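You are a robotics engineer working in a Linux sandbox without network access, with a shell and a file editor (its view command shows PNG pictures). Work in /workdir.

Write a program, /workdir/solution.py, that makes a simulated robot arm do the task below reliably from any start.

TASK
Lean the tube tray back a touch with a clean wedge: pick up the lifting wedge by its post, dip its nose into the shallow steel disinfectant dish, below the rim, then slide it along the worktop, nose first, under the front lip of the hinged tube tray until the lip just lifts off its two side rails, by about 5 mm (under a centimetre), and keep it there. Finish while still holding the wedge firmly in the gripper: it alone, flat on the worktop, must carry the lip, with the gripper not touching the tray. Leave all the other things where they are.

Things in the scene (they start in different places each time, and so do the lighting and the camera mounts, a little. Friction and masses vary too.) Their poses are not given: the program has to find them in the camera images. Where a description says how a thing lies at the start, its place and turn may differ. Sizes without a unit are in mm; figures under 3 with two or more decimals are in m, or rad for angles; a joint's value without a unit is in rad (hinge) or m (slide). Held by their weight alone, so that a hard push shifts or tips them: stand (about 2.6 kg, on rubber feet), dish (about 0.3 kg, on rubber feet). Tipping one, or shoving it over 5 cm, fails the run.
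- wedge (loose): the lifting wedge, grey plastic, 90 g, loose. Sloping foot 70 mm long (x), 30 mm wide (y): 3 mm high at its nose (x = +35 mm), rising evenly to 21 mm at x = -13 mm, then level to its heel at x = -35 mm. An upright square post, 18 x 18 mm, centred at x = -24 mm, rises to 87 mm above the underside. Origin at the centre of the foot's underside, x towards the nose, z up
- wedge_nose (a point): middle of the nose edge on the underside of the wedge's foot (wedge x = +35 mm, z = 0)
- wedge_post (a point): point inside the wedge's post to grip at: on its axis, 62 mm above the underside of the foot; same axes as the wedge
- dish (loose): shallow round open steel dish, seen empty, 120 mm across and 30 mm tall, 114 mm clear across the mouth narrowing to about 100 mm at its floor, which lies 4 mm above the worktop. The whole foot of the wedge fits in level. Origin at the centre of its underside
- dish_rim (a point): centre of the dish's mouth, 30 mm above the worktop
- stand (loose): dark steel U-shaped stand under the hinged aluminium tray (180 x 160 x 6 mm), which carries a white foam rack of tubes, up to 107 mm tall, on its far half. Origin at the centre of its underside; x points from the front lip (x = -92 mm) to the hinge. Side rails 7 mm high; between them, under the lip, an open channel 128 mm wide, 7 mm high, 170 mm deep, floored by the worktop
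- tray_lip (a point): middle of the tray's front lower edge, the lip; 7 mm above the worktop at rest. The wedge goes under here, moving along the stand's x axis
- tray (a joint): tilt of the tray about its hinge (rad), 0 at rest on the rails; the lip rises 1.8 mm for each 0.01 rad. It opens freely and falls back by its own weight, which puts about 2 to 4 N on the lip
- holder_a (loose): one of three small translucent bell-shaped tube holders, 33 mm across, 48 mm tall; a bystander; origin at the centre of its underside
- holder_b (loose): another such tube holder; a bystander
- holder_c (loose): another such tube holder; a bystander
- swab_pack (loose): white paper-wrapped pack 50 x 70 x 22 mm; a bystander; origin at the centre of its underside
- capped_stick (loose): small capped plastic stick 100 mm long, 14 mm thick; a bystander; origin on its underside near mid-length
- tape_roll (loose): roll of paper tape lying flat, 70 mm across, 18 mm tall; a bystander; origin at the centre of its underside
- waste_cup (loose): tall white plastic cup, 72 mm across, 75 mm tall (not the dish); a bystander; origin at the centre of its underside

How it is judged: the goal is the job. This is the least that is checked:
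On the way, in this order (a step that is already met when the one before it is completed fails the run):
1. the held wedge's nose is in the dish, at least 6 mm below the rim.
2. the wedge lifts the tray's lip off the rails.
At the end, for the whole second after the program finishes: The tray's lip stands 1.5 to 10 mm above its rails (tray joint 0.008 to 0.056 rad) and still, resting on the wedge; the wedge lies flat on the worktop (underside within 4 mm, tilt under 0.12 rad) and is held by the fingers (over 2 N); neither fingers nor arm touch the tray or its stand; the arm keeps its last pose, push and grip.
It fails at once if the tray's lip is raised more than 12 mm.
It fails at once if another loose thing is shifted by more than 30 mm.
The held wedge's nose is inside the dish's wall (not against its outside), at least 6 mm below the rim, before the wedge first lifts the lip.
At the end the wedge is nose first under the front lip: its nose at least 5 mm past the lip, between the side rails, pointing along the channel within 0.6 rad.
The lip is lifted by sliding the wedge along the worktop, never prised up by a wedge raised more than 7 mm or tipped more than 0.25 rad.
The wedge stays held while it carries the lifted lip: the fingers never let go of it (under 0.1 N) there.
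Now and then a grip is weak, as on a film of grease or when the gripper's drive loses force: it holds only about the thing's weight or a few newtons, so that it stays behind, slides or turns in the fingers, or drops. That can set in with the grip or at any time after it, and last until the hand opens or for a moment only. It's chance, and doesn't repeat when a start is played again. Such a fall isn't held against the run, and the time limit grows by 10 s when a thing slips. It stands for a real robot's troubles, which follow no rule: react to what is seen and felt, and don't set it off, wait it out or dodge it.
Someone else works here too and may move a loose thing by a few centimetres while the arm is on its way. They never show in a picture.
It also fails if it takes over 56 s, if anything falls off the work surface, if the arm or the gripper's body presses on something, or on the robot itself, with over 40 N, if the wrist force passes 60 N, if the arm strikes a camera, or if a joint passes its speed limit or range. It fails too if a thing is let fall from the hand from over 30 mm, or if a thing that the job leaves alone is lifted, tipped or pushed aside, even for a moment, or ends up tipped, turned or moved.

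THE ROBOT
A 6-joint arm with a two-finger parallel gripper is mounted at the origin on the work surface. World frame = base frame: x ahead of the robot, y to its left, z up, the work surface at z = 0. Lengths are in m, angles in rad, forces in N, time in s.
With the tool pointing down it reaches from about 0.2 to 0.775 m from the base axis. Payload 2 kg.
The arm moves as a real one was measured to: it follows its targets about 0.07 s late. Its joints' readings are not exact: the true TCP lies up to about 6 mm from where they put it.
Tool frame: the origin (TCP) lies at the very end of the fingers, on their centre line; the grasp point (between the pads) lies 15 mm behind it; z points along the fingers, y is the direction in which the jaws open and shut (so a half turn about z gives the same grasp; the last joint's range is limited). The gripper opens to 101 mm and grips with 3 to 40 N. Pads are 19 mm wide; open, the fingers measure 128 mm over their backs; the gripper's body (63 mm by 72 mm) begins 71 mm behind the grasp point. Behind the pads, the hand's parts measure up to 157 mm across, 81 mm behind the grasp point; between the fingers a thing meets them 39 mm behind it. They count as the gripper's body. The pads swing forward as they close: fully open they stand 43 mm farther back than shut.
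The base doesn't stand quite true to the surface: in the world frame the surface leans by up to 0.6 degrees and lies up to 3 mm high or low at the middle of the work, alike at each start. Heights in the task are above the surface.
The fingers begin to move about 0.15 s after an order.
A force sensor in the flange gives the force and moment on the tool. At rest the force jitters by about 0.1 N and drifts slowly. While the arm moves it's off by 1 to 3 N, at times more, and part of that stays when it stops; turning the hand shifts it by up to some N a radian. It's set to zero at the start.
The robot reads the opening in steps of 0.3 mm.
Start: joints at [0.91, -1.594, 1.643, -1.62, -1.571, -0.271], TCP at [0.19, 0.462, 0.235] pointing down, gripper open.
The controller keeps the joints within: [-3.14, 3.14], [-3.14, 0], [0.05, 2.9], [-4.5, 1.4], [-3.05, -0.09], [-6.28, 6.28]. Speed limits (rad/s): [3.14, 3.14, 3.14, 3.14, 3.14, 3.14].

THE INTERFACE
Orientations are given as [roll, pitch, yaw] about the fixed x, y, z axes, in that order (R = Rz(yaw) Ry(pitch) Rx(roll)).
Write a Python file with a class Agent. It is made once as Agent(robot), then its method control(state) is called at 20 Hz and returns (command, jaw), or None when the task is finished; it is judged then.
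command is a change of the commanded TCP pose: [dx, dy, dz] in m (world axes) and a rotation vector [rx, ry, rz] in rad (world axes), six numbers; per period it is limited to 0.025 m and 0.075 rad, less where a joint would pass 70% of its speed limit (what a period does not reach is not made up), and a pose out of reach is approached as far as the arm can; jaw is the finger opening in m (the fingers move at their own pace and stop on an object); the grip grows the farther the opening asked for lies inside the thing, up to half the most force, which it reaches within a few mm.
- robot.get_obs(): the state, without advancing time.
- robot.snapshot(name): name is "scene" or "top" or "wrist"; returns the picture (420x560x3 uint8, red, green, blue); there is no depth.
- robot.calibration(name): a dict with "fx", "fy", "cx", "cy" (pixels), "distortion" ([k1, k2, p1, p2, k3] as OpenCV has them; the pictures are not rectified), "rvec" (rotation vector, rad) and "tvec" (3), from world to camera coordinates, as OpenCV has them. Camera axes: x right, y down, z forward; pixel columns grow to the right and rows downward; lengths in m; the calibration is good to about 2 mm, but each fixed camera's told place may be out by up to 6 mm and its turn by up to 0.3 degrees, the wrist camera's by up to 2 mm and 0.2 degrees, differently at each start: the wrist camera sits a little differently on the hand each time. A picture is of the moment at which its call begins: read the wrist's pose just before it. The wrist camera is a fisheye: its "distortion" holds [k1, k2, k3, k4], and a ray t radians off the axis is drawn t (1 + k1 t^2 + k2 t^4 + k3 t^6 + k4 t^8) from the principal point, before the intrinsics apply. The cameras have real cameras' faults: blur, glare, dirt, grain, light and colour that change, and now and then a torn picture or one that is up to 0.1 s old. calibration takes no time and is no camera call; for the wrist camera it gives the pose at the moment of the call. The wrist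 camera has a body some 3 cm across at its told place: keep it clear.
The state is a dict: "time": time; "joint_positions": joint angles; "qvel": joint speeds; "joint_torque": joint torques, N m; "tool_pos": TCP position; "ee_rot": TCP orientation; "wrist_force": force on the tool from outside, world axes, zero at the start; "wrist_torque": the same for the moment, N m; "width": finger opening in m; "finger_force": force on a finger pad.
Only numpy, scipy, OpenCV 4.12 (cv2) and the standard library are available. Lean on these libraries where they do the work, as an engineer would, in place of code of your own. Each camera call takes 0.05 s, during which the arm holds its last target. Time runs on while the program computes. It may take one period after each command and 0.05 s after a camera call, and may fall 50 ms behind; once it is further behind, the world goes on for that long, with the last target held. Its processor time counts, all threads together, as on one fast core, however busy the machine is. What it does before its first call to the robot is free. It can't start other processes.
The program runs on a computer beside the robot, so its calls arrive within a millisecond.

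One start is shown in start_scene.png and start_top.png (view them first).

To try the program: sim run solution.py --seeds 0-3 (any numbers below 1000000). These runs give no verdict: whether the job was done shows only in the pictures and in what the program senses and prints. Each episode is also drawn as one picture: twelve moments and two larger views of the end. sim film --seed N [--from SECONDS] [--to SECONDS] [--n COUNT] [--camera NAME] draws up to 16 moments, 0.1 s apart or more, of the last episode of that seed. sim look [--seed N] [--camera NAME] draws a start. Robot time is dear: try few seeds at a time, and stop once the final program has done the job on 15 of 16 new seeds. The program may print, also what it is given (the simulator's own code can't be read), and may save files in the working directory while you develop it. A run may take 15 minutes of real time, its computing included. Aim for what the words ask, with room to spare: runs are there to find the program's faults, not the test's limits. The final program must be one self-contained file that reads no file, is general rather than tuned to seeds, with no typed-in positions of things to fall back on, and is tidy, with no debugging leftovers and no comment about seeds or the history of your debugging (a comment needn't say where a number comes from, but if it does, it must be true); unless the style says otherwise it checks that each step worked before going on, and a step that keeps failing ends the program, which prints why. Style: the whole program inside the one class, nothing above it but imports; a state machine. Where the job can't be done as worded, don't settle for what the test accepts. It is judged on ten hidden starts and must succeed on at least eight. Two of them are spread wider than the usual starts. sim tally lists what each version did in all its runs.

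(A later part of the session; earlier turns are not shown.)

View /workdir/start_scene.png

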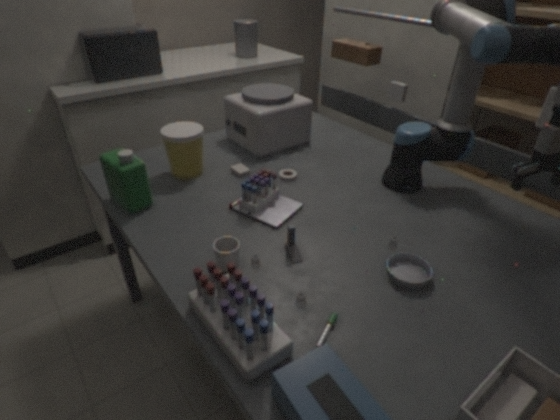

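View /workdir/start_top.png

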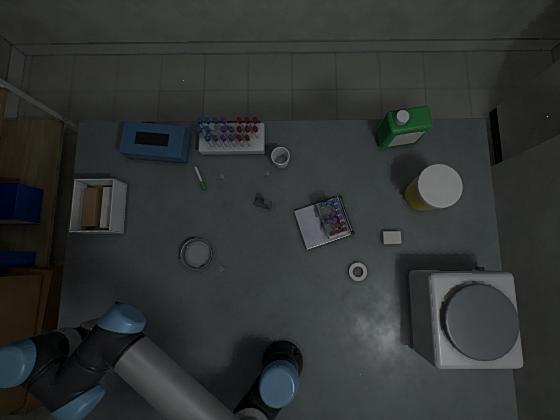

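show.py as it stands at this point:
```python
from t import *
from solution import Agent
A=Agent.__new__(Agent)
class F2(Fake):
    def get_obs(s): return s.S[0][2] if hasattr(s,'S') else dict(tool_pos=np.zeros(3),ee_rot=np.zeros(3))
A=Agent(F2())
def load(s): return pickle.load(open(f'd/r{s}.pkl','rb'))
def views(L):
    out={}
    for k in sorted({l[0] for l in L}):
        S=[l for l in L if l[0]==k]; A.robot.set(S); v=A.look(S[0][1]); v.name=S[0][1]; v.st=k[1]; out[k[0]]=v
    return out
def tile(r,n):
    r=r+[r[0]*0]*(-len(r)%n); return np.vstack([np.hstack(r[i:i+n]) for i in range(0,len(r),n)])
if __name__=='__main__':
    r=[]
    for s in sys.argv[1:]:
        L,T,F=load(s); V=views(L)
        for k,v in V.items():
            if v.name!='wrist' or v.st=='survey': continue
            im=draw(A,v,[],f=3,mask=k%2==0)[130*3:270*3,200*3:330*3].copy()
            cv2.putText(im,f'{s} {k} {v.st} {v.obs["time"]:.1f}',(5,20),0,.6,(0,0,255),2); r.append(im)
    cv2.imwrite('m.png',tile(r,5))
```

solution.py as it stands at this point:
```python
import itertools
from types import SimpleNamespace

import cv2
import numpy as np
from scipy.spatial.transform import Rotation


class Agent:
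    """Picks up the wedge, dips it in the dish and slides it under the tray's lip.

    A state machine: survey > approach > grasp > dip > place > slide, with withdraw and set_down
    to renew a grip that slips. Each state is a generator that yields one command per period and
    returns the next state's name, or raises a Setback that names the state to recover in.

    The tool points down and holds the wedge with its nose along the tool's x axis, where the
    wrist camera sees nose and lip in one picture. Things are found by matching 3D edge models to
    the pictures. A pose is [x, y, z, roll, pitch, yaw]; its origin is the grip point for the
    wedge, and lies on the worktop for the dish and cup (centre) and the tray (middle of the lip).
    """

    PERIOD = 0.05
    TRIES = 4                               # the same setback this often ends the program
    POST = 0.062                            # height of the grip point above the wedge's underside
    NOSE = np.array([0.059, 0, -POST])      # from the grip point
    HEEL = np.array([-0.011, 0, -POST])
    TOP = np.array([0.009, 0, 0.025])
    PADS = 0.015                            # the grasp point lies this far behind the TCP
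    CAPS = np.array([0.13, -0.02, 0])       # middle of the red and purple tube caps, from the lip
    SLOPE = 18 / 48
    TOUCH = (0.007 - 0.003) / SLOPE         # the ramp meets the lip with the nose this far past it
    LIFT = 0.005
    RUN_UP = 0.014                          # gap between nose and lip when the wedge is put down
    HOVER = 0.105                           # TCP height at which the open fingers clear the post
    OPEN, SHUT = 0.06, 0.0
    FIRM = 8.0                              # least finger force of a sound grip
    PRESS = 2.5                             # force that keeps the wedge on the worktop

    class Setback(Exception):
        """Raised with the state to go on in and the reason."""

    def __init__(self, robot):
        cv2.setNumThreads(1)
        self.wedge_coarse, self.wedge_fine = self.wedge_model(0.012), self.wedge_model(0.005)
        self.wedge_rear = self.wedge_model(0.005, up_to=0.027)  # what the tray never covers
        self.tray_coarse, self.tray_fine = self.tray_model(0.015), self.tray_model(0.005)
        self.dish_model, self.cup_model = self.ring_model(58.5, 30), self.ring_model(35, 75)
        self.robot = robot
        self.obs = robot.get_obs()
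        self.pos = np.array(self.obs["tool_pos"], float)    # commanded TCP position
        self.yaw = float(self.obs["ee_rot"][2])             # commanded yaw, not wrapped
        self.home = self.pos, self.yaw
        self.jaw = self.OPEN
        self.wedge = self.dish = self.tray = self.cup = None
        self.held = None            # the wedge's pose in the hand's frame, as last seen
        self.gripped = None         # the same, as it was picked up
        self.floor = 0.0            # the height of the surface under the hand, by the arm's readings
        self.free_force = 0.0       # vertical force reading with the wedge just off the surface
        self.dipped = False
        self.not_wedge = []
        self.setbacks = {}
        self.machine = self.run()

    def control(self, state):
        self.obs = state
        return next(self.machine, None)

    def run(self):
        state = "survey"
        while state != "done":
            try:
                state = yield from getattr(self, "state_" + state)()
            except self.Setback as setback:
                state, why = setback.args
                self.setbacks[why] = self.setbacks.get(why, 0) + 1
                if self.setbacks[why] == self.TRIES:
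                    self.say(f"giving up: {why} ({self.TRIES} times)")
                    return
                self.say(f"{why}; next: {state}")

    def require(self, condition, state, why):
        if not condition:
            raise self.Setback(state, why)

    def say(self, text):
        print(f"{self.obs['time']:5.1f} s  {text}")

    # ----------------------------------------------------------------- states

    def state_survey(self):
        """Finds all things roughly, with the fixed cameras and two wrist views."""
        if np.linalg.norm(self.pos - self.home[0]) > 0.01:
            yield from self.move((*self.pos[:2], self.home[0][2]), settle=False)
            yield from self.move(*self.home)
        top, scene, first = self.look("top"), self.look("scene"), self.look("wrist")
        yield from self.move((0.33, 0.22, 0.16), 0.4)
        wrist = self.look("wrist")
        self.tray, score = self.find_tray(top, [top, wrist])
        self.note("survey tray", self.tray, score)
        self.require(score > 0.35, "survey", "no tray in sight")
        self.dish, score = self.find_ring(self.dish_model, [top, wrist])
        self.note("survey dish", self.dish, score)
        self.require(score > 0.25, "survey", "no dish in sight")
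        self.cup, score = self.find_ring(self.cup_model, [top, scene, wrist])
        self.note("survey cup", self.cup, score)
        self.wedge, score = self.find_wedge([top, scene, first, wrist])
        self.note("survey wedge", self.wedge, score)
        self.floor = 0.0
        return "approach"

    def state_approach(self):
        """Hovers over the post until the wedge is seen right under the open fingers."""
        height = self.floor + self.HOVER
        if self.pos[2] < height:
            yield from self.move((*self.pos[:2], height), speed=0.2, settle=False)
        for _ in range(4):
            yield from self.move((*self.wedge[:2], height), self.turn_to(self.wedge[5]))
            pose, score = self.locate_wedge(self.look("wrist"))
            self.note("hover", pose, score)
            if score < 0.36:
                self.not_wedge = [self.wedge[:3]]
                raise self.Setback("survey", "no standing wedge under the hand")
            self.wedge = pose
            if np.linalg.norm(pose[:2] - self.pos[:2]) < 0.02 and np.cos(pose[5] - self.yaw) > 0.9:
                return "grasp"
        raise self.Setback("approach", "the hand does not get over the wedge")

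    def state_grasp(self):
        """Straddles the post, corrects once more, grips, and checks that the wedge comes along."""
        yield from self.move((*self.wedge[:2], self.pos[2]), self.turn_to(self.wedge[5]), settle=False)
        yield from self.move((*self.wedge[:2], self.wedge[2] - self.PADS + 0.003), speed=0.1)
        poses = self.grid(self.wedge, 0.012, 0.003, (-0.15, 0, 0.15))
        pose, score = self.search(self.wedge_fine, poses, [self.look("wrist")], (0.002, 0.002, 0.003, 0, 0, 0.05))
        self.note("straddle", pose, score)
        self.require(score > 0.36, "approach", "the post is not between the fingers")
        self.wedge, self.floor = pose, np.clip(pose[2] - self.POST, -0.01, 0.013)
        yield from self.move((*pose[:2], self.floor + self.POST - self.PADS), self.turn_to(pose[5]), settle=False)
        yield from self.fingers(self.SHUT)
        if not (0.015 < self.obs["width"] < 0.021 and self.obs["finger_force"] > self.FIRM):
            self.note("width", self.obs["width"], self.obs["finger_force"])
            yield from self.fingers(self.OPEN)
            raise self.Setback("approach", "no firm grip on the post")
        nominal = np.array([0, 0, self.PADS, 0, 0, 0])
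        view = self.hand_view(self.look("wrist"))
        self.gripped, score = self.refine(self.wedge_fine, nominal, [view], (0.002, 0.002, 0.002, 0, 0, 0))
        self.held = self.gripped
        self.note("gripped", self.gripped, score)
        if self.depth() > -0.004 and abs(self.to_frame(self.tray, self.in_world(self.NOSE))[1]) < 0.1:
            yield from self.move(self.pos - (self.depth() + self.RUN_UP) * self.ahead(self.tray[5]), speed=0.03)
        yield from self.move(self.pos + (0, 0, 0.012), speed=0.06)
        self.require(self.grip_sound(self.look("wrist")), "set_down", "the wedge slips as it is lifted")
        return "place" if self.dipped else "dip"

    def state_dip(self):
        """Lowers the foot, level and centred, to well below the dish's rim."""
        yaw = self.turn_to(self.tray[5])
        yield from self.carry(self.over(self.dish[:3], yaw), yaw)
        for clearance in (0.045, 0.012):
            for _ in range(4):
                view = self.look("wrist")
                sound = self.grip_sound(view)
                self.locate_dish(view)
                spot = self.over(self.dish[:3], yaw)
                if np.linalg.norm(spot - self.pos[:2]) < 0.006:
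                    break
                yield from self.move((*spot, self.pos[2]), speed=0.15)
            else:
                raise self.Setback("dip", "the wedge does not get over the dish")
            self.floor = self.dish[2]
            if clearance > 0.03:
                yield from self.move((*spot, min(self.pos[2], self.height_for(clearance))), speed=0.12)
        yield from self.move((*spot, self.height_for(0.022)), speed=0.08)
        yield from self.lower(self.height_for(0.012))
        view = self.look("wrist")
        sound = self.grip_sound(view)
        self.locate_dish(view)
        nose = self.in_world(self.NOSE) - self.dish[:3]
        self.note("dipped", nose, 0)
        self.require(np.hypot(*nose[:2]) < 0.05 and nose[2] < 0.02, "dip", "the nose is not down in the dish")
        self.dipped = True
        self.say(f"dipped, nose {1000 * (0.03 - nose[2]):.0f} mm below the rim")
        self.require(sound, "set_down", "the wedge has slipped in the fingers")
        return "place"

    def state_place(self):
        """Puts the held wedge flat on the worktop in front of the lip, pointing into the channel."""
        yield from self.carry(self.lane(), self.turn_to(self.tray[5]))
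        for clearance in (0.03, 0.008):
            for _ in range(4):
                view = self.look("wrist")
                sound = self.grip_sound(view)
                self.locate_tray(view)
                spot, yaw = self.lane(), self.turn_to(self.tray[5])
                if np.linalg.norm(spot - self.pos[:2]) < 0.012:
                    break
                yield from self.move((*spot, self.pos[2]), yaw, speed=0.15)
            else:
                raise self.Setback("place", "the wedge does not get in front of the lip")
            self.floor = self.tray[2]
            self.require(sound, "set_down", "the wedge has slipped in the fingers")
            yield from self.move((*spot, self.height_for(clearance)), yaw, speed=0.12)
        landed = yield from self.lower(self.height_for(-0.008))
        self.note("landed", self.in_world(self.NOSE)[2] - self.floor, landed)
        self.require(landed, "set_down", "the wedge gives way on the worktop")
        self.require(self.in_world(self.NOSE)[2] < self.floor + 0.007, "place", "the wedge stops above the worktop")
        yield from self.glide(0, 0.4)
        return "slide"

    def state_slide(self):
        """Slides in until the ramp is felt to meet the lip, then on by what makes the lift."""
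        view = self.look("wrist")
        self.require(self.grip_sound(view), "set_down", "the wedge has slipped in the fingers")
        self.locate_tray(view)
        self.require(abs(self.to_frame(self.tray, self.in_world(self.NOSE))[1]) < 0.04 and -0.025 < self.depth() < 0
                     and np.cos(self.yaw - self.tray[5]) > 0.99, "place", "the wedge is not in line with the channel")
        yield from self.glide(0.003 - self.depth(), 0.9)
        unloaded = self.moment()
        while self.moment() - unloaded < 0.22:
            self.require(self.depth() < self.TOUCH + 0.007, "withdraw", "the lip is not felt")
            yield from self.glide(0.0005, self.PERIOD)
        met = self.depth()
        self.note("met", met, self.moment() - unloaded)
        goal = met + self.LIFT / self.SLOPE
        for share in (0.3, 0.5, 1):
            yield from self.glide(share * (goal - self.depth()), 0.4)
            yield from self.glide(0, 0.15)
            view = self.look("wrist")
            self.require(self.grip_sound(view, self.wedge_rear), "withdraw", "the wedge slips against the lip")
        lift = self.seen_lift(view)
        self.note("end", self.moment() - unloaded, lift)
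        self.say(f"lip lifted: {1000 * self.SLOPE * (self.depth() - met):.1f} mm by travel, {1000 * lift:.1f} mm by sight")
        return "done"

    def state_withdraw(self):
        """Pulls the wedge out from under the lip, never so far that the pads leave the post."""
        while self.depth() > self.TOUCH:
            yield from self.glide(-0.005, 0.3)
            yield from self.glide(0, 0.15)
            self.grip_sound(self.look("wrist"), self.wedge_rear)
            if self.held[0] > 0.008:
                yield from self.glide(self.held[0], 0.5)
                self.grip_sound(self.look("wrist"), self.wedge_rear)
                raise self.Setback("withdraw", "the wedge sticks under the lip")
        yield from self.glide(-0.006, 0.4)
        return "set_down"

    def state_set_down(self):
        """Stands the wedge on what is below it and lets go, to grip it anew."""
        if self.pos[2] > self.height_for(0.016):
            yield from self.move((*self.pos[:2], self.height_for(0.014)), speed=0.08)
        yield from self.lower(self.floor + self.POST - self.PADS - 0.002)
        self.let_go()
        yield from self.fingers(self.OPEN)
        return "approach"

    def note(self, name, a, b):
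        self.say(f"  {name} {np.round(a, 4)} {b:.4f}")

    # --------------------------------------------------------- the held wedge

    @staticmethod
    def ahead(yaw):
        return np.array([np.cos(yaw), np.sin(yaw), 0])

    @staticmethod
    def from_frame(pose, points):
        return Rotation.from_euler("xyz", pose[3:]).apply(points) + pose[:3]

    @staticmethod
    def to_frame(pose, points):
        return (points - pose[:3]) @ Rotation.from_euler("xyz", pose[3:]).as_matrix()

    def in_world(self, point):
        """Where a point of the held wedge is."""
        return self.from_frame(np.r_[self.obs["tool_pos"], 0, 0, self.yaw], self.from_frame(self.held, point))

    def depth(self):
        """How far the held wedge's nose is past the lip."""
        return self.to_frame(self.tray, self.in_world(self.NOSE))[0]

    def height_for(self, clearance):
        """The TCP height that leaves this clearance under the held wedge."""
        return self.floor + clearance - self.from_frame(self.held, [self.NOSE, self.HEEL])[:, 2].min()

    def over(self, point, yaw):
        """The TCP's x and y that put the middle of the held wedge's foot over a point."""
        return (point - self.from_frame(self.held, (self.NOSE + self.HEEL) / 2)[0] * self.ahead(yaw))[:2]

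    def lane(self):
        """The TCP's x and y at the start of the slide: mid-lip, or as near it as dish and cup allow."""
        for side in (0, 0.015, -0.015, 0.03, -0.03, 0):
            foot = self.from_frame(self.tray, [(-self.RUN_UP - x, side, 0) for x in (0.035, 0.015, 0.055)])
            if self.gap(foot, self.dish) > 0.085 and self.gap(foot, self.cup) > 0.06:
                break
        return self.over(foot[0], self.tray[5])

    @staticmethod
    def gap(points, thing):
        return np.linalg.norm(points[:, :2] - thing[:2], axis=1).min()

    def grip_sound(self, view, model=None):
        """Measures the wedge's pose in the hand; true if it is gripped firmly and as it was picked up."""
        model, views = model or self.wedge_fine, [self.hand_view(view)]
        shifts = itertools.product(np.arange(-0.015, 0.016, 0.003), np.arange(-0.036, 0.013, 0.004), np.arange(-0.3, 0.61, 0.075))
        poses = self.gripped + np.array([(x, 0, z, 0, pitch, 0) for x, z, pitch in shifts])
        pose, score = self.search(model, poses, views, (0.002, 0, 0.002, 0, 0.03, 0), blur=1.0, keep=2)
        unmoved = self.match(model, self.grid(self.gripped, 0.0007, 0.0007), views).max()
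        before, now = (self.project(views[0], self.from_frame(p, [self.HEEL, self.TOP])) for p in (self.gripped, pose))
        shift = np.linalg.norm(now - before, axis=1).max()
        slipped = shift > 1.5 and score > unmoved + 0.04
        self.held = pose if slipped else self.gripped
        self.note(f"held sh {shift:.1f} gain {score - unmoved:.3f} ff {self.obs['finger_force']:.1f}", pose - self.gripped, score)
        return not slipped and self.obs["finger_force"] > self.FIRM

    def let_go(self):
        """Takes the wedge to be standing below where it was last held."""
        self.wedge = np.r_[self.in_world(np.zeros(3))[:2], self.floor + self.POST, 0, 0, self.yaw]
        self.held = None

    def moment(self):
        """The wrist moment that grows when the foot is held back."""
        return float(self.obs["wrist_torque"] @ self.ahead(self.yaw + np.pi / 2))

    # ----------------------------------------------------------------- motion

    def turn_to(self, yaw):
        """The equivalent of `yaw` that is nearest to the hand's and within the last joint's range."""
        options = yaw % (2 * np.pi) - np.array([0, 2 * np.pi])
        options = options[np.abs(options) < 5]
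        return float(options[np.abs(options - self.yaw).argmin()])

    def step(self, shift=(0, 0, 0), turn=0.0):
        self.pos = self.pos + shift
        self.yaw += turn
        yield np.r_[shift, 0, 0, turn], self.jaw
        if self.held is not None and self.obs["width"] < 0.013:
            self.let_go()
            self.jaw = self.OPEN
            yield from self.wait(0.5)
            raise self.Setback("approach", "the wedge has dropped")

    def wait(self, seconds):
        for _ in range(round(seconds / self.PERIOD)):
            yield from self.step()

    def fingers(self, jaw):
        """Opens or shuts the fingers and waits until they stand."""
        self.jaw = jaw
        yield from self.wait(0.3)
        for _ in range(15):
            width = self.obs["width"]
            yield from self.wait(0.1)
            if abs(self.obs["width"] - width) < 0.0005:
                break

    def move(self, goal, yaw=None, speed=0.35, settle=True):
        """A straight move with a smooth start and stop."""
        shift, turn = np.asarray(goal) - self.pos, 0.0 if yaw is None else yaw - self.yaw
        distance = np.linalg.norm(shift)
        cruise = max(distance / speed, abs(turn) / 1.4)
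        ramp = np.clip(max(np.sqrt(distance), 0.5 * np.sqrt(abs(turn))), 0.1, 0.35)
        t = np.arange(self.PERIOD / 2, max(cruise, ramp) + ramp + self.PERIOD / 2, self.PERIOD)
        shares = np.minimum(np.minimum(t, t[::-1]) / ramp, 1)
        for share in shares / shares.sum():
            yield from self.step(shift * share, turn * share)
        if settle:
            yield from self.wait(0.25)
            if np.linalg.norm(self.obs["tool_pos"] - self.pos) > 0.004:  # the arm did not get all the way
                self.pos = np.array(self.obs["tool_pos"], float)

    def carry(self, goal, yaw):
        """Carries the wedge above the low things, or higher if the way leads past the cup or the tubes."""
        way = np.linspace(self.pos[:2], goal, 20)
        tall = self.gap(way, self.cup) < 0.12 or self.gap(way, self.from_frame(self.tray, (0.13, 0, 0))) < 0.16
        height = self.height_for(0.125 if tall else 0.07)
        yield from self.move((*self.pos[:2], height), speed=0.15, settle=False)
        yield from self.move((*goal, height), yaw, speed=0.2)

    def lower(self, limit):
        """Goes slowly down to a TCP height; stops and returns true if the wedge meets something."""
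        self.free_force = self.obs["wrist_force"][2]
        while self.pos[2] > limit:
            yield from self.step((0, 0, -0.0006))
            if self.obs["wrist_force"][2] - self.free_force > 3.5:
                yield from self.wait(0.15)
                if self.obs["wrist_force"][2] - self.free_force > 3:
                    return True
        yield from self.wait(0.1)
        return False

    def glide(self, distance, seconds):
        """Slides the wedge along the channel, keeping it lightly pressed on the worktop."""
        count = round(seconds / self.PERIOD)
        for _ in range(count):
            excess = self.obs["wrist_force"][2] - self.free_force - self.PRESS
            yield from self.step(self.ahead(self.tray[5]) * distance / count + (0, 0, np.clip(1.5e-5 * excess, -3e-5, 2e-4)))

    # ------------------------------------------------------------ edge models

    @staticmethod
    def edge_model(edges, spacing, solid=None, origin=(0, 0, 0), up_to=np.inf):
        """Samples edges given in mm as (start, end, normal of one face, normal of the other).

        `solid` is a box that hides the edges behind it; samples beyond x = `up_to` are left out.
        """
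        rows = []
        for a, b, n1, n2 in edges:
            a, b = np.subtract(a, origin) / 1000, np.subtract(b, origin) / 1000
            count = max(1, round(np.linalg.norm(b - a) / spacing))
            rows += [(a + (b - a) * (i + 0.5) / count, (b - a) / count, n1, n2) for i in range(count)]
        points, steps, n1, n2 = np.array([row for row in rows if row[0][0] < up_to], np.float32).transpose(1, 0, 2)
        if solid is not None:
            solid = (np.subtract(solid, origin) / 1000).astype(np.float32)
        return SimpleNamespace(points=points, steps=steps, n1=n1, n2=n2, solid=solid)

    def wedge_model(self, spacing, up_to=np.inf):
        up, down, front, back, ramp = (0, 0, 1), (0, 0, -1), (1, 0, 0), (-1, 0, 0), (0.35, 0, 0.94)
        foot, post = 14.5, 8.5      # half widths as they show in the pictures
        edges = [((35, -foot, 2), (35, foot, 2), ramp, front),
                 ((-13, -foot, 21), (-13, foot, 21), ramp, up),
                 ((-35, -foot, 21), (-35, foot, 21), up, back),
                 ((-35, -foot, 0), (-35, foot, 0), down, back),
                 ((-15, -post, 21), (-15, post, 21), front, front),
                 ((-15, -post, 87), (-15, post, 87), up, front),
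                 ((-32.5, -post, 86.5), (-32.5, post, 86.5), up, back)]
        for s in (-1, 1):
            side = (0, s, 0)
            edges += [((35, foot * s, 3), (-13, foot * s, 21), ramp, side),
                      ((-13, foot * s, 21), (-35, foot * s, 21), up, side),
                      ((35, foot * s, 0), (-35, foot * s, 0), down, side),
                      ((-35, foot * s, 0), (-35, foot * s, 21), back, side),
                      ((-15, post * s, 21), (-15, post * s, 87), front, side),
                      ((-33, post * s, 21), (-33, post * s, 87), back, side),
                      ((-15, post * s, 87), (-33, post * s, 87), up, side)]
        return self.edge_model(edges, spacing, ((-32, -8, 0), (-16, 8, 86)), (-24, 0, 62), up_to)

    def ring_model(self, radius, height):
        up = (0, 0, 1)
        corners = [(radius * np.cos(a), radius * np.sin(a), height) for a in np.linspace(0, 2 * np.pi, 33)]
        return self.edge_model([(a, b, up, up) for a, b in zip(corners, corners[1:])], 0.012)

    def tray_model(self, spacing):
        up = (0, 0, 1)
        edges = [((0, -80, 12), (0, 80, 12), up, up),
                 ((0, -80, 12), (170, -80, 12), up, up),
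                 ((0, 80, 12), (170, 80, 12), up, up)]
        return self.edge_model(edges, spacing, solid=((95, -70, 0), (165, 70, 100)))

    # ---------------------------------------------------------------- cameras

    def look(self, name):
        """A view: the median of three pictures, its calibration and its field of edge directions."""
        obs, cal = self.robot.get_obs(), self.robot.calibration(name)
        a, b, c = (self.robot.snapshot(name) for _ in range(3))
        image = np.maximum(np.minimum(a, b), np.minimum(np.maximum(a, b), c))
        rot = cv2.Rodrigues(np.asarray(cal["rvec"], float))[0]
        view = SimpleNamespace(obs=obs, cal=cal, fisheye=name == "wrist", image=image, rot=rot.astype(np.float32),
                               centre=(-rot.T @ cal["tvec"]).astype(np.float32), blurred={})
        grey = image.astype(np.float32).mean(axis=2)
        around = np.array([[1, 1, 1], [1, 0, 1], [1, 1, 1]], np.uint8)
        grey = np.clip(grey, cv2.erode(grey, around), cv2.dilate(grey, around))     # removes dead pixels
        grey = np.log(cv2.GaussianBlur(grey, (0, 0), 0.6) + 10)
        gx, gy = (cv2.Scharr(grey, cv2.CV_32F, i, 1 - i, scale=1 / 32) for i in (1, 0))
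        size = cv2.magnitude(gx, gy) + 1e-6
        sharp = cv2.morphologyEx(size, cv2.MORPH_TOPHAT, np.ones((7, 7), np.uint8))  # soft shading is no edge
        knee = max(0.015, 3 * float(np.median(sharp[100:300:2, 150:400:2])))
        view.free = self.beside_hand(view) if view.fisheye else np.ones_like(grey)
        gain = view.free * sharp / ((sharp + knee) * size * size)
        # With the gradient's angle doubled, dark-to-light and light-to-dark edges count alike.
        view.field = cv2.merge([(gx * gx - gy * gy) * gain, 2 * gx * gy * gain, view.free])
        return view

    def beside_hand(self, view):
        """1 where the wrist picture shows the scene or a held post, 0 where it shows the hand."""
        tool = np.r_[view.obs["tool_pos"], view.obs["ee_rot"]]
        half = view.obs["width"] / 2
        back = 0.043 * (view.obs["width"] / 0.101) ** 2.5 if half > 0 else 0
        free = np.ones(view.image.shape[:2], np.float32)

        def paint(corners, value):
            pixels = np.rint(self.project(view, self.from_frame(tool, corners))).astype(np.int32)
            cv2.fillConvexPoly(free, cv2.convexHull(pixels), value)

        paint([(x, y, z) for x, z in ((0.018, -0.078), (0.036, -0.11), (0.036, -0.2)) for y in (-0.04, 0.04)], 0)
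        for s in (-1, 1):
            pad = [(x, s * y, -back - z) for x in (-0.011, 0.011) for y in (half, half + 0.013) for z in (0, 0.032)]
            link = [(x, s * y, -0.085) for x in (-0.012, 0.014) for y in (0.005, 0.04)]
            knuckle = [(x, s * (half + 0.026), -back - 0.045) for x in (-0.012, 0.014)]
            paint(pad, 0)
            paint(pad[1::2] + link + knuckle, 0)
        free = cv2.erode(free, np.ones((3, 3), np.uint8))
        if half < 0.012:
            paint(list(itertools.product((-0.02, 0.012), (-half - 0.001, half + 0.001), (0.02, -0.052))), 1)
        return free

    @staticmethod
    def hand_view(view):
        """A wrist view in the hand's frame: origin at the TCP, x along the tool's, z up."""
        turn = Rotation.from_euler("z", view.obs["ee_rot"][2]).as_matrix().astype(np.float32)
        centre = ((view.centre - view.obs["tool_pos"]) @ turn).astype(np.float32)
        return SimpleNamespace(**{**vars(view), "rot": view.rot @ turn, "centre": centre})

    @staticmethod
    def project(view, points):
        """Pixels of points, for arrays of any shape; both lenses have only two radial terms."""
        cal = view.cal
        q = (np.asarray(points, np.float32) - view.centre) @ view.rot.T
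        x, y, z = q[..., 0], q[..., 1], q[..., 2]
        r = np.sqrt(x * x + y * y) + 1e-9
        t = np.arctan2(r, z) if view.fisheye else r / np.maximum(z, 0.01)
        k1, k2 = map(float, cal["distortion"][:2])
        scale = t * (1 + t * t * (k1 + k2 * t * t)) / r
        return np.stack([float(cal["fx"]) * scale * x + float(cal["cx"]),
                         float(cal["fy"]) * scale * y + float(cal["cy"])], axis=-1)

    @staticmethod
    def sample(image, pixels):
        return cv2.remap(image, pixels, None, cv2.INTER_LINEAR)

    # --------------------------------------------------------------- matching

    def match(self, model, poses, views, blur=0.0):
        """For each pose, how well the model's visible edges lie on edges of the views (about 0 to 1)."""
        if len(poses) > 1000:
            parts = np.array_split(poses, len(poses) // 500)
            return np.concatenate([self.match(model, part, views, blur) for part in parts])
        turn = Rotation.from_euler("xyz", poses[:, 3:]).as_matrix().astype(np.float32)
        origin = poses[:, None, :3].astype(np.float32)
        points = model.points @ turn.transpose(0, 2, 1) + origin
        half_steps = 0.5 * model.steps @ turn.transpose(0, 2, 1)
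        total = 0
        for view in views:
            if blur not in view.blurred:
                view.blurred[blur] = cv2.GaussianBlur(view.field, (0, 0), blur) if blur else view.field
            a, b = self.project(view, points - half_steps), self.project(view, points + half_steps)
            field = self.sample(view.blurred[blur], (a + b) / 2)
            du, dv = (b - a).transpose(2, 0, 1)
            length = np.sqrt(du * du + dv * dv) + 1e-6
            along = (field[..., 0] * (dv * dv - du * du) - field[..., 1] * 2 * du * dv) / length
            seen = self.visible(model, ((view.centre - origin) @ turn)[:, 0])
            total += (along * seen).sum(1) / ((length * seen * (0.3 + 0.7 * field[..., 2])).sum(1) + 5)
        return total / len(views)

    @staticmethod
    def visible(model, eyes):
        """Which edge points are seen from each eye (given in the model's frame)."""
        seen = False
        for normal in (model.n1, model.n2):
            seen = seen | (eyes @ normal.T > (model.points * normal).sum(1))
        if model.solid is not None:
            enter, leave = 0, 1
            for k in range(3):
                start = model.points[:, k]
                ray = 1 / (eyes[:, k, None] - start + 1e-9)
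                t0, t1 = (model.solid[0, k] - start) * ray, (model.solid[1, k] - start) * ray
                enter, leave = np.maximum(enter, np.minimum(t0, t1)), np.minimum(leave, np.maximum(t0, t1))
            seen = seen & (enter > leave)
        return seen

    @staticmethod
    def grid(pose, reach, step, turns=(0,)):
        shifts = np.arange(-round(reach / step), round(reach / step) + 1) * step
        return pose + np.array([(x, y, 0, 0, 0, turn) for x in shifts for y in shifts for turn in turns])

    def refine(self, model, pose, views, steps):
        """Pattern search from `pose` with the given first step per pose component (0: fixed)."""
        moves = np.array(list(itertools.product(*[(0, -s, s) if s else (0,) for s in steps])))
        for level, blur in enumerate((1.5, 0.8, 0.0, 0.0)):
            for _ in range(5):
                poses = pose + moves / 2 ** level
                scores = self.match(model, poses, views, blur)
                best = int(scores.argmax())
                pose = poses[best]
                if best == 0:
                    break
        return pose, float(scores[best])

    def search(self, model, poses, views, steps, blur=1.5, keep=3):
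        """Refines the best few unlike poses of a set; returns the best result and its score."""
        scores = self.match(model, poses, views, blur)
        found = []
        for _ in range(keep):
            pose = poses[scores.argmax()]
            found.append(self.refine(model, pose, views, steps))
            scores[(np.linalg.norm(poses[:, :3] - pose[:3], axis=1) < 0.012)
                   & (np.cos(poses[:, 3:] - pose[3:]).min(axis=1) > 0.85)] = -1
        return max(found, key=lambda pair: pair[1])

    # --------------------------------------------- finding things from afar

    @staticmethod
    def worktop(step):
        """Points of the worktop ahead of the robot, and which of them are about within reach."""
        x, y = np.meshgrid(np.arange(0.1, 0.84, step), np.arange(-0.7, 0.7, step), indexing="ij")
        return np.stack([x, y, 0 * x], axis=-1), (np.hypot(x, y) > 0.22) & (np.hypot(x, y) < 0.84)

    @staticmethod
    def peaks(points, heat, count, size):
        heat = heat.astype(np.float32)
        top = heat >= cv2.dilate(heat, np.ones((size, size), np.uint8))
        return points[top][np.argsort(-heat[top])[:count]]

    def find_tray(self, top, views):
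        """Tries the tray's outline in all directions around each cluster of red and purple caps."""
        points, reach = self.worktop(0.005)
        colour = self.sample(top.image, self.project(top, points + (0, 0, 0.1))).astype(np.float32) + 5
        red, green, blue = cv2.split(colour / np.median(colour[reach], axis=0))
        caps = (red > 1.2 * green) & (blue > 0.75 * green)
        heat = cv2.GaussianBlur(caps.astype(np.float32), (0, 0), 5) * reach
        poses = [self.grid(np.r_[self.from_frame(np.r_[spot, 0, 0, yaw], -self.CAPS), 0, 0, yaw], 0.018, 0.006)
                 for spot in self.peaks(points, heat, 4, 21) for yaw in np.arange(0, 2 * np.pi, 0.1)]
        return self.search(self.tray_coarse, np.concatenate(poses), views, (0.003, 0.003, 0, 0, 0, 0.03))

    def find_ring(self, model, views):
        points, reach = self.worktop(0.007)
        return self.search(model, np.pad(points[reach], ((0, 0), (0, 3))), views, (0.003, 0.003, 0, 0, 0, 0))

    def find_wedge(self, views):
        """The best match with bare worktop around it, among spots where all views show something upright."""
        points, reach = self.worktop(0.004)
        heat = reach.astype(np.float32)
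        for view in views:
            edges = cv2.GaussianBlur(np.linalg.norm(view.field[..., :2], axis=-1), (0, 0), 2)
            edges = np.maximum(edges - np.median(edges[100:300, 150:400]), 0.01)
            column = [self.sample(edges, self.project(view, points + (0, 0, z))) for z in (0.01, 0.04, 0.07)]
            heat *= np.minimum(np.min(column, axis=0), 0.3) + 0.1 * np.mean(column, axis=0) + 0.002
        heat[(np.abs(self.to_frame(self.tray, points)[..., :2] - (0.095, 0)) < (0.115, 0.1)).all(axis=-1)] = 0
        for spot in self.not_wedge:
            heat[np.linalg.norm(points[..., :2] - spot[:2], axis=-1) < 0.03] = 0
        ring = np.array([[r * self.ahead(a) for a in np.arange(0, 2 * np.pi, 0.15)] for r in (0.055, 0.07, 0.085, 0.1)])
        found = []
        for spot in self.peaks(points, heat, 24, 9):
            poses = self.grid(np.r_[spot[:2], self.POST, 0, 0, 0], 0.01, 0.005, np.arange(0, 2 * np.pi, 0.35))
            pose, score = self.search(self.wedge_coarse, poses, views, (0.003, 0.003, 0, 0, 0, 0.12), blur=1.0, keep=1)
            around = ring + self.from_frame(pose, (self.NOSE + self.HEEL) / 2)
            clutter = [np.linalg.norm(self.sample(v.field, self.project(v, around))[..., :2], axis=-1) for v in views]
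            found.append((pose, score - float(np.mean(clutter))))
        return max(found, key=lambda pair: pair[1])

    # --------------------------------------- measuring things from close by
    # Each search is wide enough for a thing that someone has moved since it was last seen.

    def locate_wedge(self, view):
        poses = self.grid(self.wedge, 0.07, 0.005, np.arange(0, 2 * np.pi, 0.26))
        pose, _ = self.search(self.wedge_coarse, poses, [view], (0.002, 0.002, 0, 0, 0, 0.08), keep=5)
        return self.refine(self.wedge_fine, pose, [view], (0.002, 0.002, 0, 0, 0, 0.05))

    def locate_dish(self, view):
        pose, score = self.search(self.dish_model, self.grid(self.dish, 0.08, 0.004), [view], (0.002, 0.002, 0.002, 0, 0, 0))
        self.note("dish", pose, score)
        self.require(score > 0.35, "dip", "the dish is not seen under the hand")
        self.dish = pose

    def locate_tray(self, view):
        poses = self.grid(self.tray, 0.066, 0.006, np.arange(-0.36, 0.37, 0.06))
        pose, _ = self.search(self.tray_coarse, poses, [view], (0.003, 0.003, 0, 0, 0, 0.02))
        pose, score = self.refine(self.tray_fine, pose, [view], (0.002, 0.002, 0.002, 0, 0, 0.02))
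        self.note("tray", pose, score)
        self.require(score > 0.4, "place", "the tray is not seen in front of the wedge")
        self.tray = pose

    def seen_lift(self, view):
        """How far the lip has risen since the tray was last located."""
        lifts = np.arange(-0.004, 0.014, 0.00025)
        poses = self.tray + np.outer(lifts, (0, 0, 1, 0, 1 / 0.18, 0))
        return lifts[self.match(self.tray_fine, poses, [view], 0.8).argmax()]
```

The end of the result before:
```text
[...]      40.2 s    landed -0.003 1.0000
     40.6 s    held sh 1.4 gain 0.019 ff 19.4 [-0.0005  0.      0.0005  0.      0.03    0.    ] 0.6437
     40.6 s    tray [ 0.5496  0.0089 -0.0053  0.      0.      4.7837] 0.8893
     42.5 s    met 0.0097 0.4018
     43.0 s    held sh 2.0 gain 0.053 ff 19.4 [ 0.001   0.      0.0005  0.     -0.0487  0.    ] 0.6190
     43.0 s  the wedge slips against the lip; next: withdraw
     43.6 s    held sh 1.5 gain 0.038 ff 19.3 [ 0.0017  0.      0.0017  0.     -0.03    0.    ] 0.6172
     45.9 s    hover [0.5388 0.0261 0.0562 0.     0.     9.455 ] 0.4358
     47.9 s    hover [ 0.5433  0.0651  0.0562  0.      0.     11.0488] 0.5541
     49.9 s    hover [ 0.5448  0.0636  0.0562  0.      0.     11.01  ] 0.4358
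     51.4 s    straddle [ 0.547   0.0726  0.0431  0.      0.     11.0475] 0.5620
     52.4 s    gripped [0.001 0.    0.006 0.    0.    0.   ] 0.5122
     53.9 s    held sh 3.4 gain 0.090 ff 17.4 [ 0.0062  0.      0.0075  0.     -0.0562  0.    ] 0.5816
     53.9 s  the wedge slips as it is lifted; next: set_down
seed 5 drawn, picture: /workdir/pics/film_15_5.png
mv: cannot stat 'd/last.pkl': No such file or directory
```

```bash
cd /workdir; ls -la d/r*; cat > t4.py <<'E'
from show import *
import solution,re,itertools
src=open('solution.py').read()
def make(knee,sig,blurs):
    s=src.replace("max(0.015,",f"max({knee},").replace("(0, 0), 0.6)",f"(0, 0), {sig})").replace("(1.5, 0.8, 0.0, 0.0)",str(blurs))
    g={}; exec(s,g); return g['Agent'](F2())
logs={s:load(s) for s in ['0','1','2']}
K=np.array([[.059,0,-.06],[.009,0,-.041],[.009,0,.025]])
for knee,sig,blurs in [(.015,.6,(1.5,.8,0.,0.)),(.015,.6,(1.5,1.,1.,1.)),(.05,.6,(1.5,1.,.8,.8)),(.05,.9,(1.5,.8,.5,.5)),(.015,1.,(1.5,.8,.5,.5)),(.03,.8,(1.5,1.,1.,1.)),(.03,.8,(1.5,1.5,1.3,1.3))]:
    B=make(knee,sig,blurs); import show; show.A=B
    print(knee,sig,blurs)
    for s,(L,T,F) in logs.items():
        V=[v for v in views(L).values() if v.name=='wrist' and v.obs['width']<.02]
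        P=[];Z=[];S=[]
        for v in V:
            hv=B.hand_view(v); under=v.st=='slide' and v.obs['time']>21.8
            sh=itertools.product(np.arange(-.009,.01,.003),np.arange(-.012,.013,.004),np.arange(-.15,.16,.075))
            poses=np.array([(x,.0005,z+.015,0,p,0) for x,z,p in sh])
            p,sc=B.search(B.wedge_rear if under else B.wedge_fine,poses,[hv],(.002,.001,.002,0,.03,0),blur=1.0,keep=2)
            px=B.project(hv,B.from_frame(p,K))[:,1]
            if under: px[0]=np.nan
            P.append(px);Z.append(p[[0,2,4]]);S.append(sc)
        P=np.array(P); print('  ',s,'max dev px',np.nanmax(abs(P-P[0]),0).round(1),'mean',np.mean(Z,0),'sd',np.std(Z,0),round(min(S),2))
E
OMP_NUM_THREADS=1 python3 t4.py
```

```text
-rw-r--r-- 1 agent agent 36270697 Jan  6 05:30 d/r0.pkl
-rw-r--r-- 1 agent agent 36262382 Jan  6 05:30 d/r1.pkl
-rw-r--r-- 1 agent agent 40504718 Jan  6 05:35 d/r2.pkl
-rw-r--r-- 1 agent agent 67108864 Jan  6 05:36 d/r3.pkl
-rw-r--r-- 1 agent agent 67108864 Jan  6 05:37 d/r5.pkl
0.015 0.6 (1.5, 0.8, 0.0, 0.0)
   0 max dev px [0.5 0.2 2. ] mean [ 0.0012  0.0181 -0.0016] sd [0.0008 0.0013 0.0158] 0.51
   1 max dev px [1.2 0.6 1.7] mean [ 0.0043  0.0234 -0.0021] sd [0.0019 0.0032 0.0261] 0.48
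   2 max dev px [1.8 1.6 1.1] mean [0.0034 0.0174 0.0116] sd [0.0014 0.0028 0.016 ] 0.54
0.015 0.6 (1.5, 1.0, 1.0, 1.0)
   0 max dev px [0.6 0.1 1. ] mean [ 0.0013  0.0183 -0.0075] sd [0.0009 0.0017 0.008 ] 0.38
   1 max dev px [1.  0.3 1. ] mean [0.0049 0.0242 0.0209] sd [0.0017 0.0026 0.0159] 0.35
   2 max dev px [1.2 1.8 1.7] mean [0.0037 0.0185 0.015 ] sd [0.0012 0.002  0.0219] 0.41
0.05 0.6 (1.5, 1.0, 0.8, 0.8)
   0 max dev px [0.7 0.1 0.6] mean [ 0.0011  0.0181 -0.0075] sd [0.0008 0.0016 0.0057] 0.31
   1 max dev px [1.1 0.7 0.9] mean [0.0045 0.0235 0.0107] sd [0.0016 0.0026 0.0206] 0.29
   2 max dev px [7.  4.4 1.5] mean [0.0044 0.0193 0.0097] sd [0.002  0.0027 0.0311] 0.32
0.05 0.9 (1.5, 0.8, 0.5, 0.5)
   0 max dev px [1.7 0.9 1.9] mean [ 0.0012  0.0185 -0.015 ] sd [0.0012 0.0017 0.0197] 0.32
   1 max dev px [1.1 0.5 2.3] mean [ 0.0035  0.0219 -0.0027] sd [0.0015 0.0027 0.0245] 0.3
   2 max dev px [7.  4.1 1. ] mean [0.0044 0.0189 0.0003] sd [0.0021 0.003  0.028 ] 0.36
0.015 1.0 (1.5, 0.8, 0.5, 0.5)
   0 max dev px [2.  1.  1.9] mean [ 0.001   0.018  -0.0155] sd [0.001  0.0018 0.0183] 0.44
   1 max dev px [ 1.5  0.5 11.5] mean [0.005  0.0229 0.0252] sd [0.0037 0.0029 0.0757] 0.38
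   2 max dev px [6.3 3.6 1.9] mean [ 0.0037  0.0175 -0.0059] sd [0.0018 0.0029 0.0291] 0.49
0.03 0.8 (1.5, 1.0, 1.0, 1.0)
   0 max dev px [0.6 0.4 1. ] mean [ 0.0012  0.0183 -0.0123] sd [0.0009 0.0018 0.0071] 0.31
   1 max dev px [0.6 0.5 1.1] mean [0.0045 0.0232 0.0139] sd [0.0016 0.003  0.0199] 0.28
   2 max dev px [1.4 1.9 1.4] mean [0.0044 0.0195 0.0178] sd [0.0014 0.0022 0.0259] 0.35
0.03 0.8 (1.5, 1.5, 1.3, 1.3)
   0 max dev px [0.8 0.5 0.8] mean [ 0.0018  0.019  -0.0107] sd [0.0009 0.0017 0.0095] 0.27
   1 max dev px [0.5 0.5 2.1] mean [0.0045 0.0231 0.0161] sd [0.0018 0.0029 0.0239] 0.25
   2 max dev px [5.4 3.4 1.6] mean [0.0049 0.0199 0.0178] sd [0.0018 0.0028 0.0286] 0.3
```

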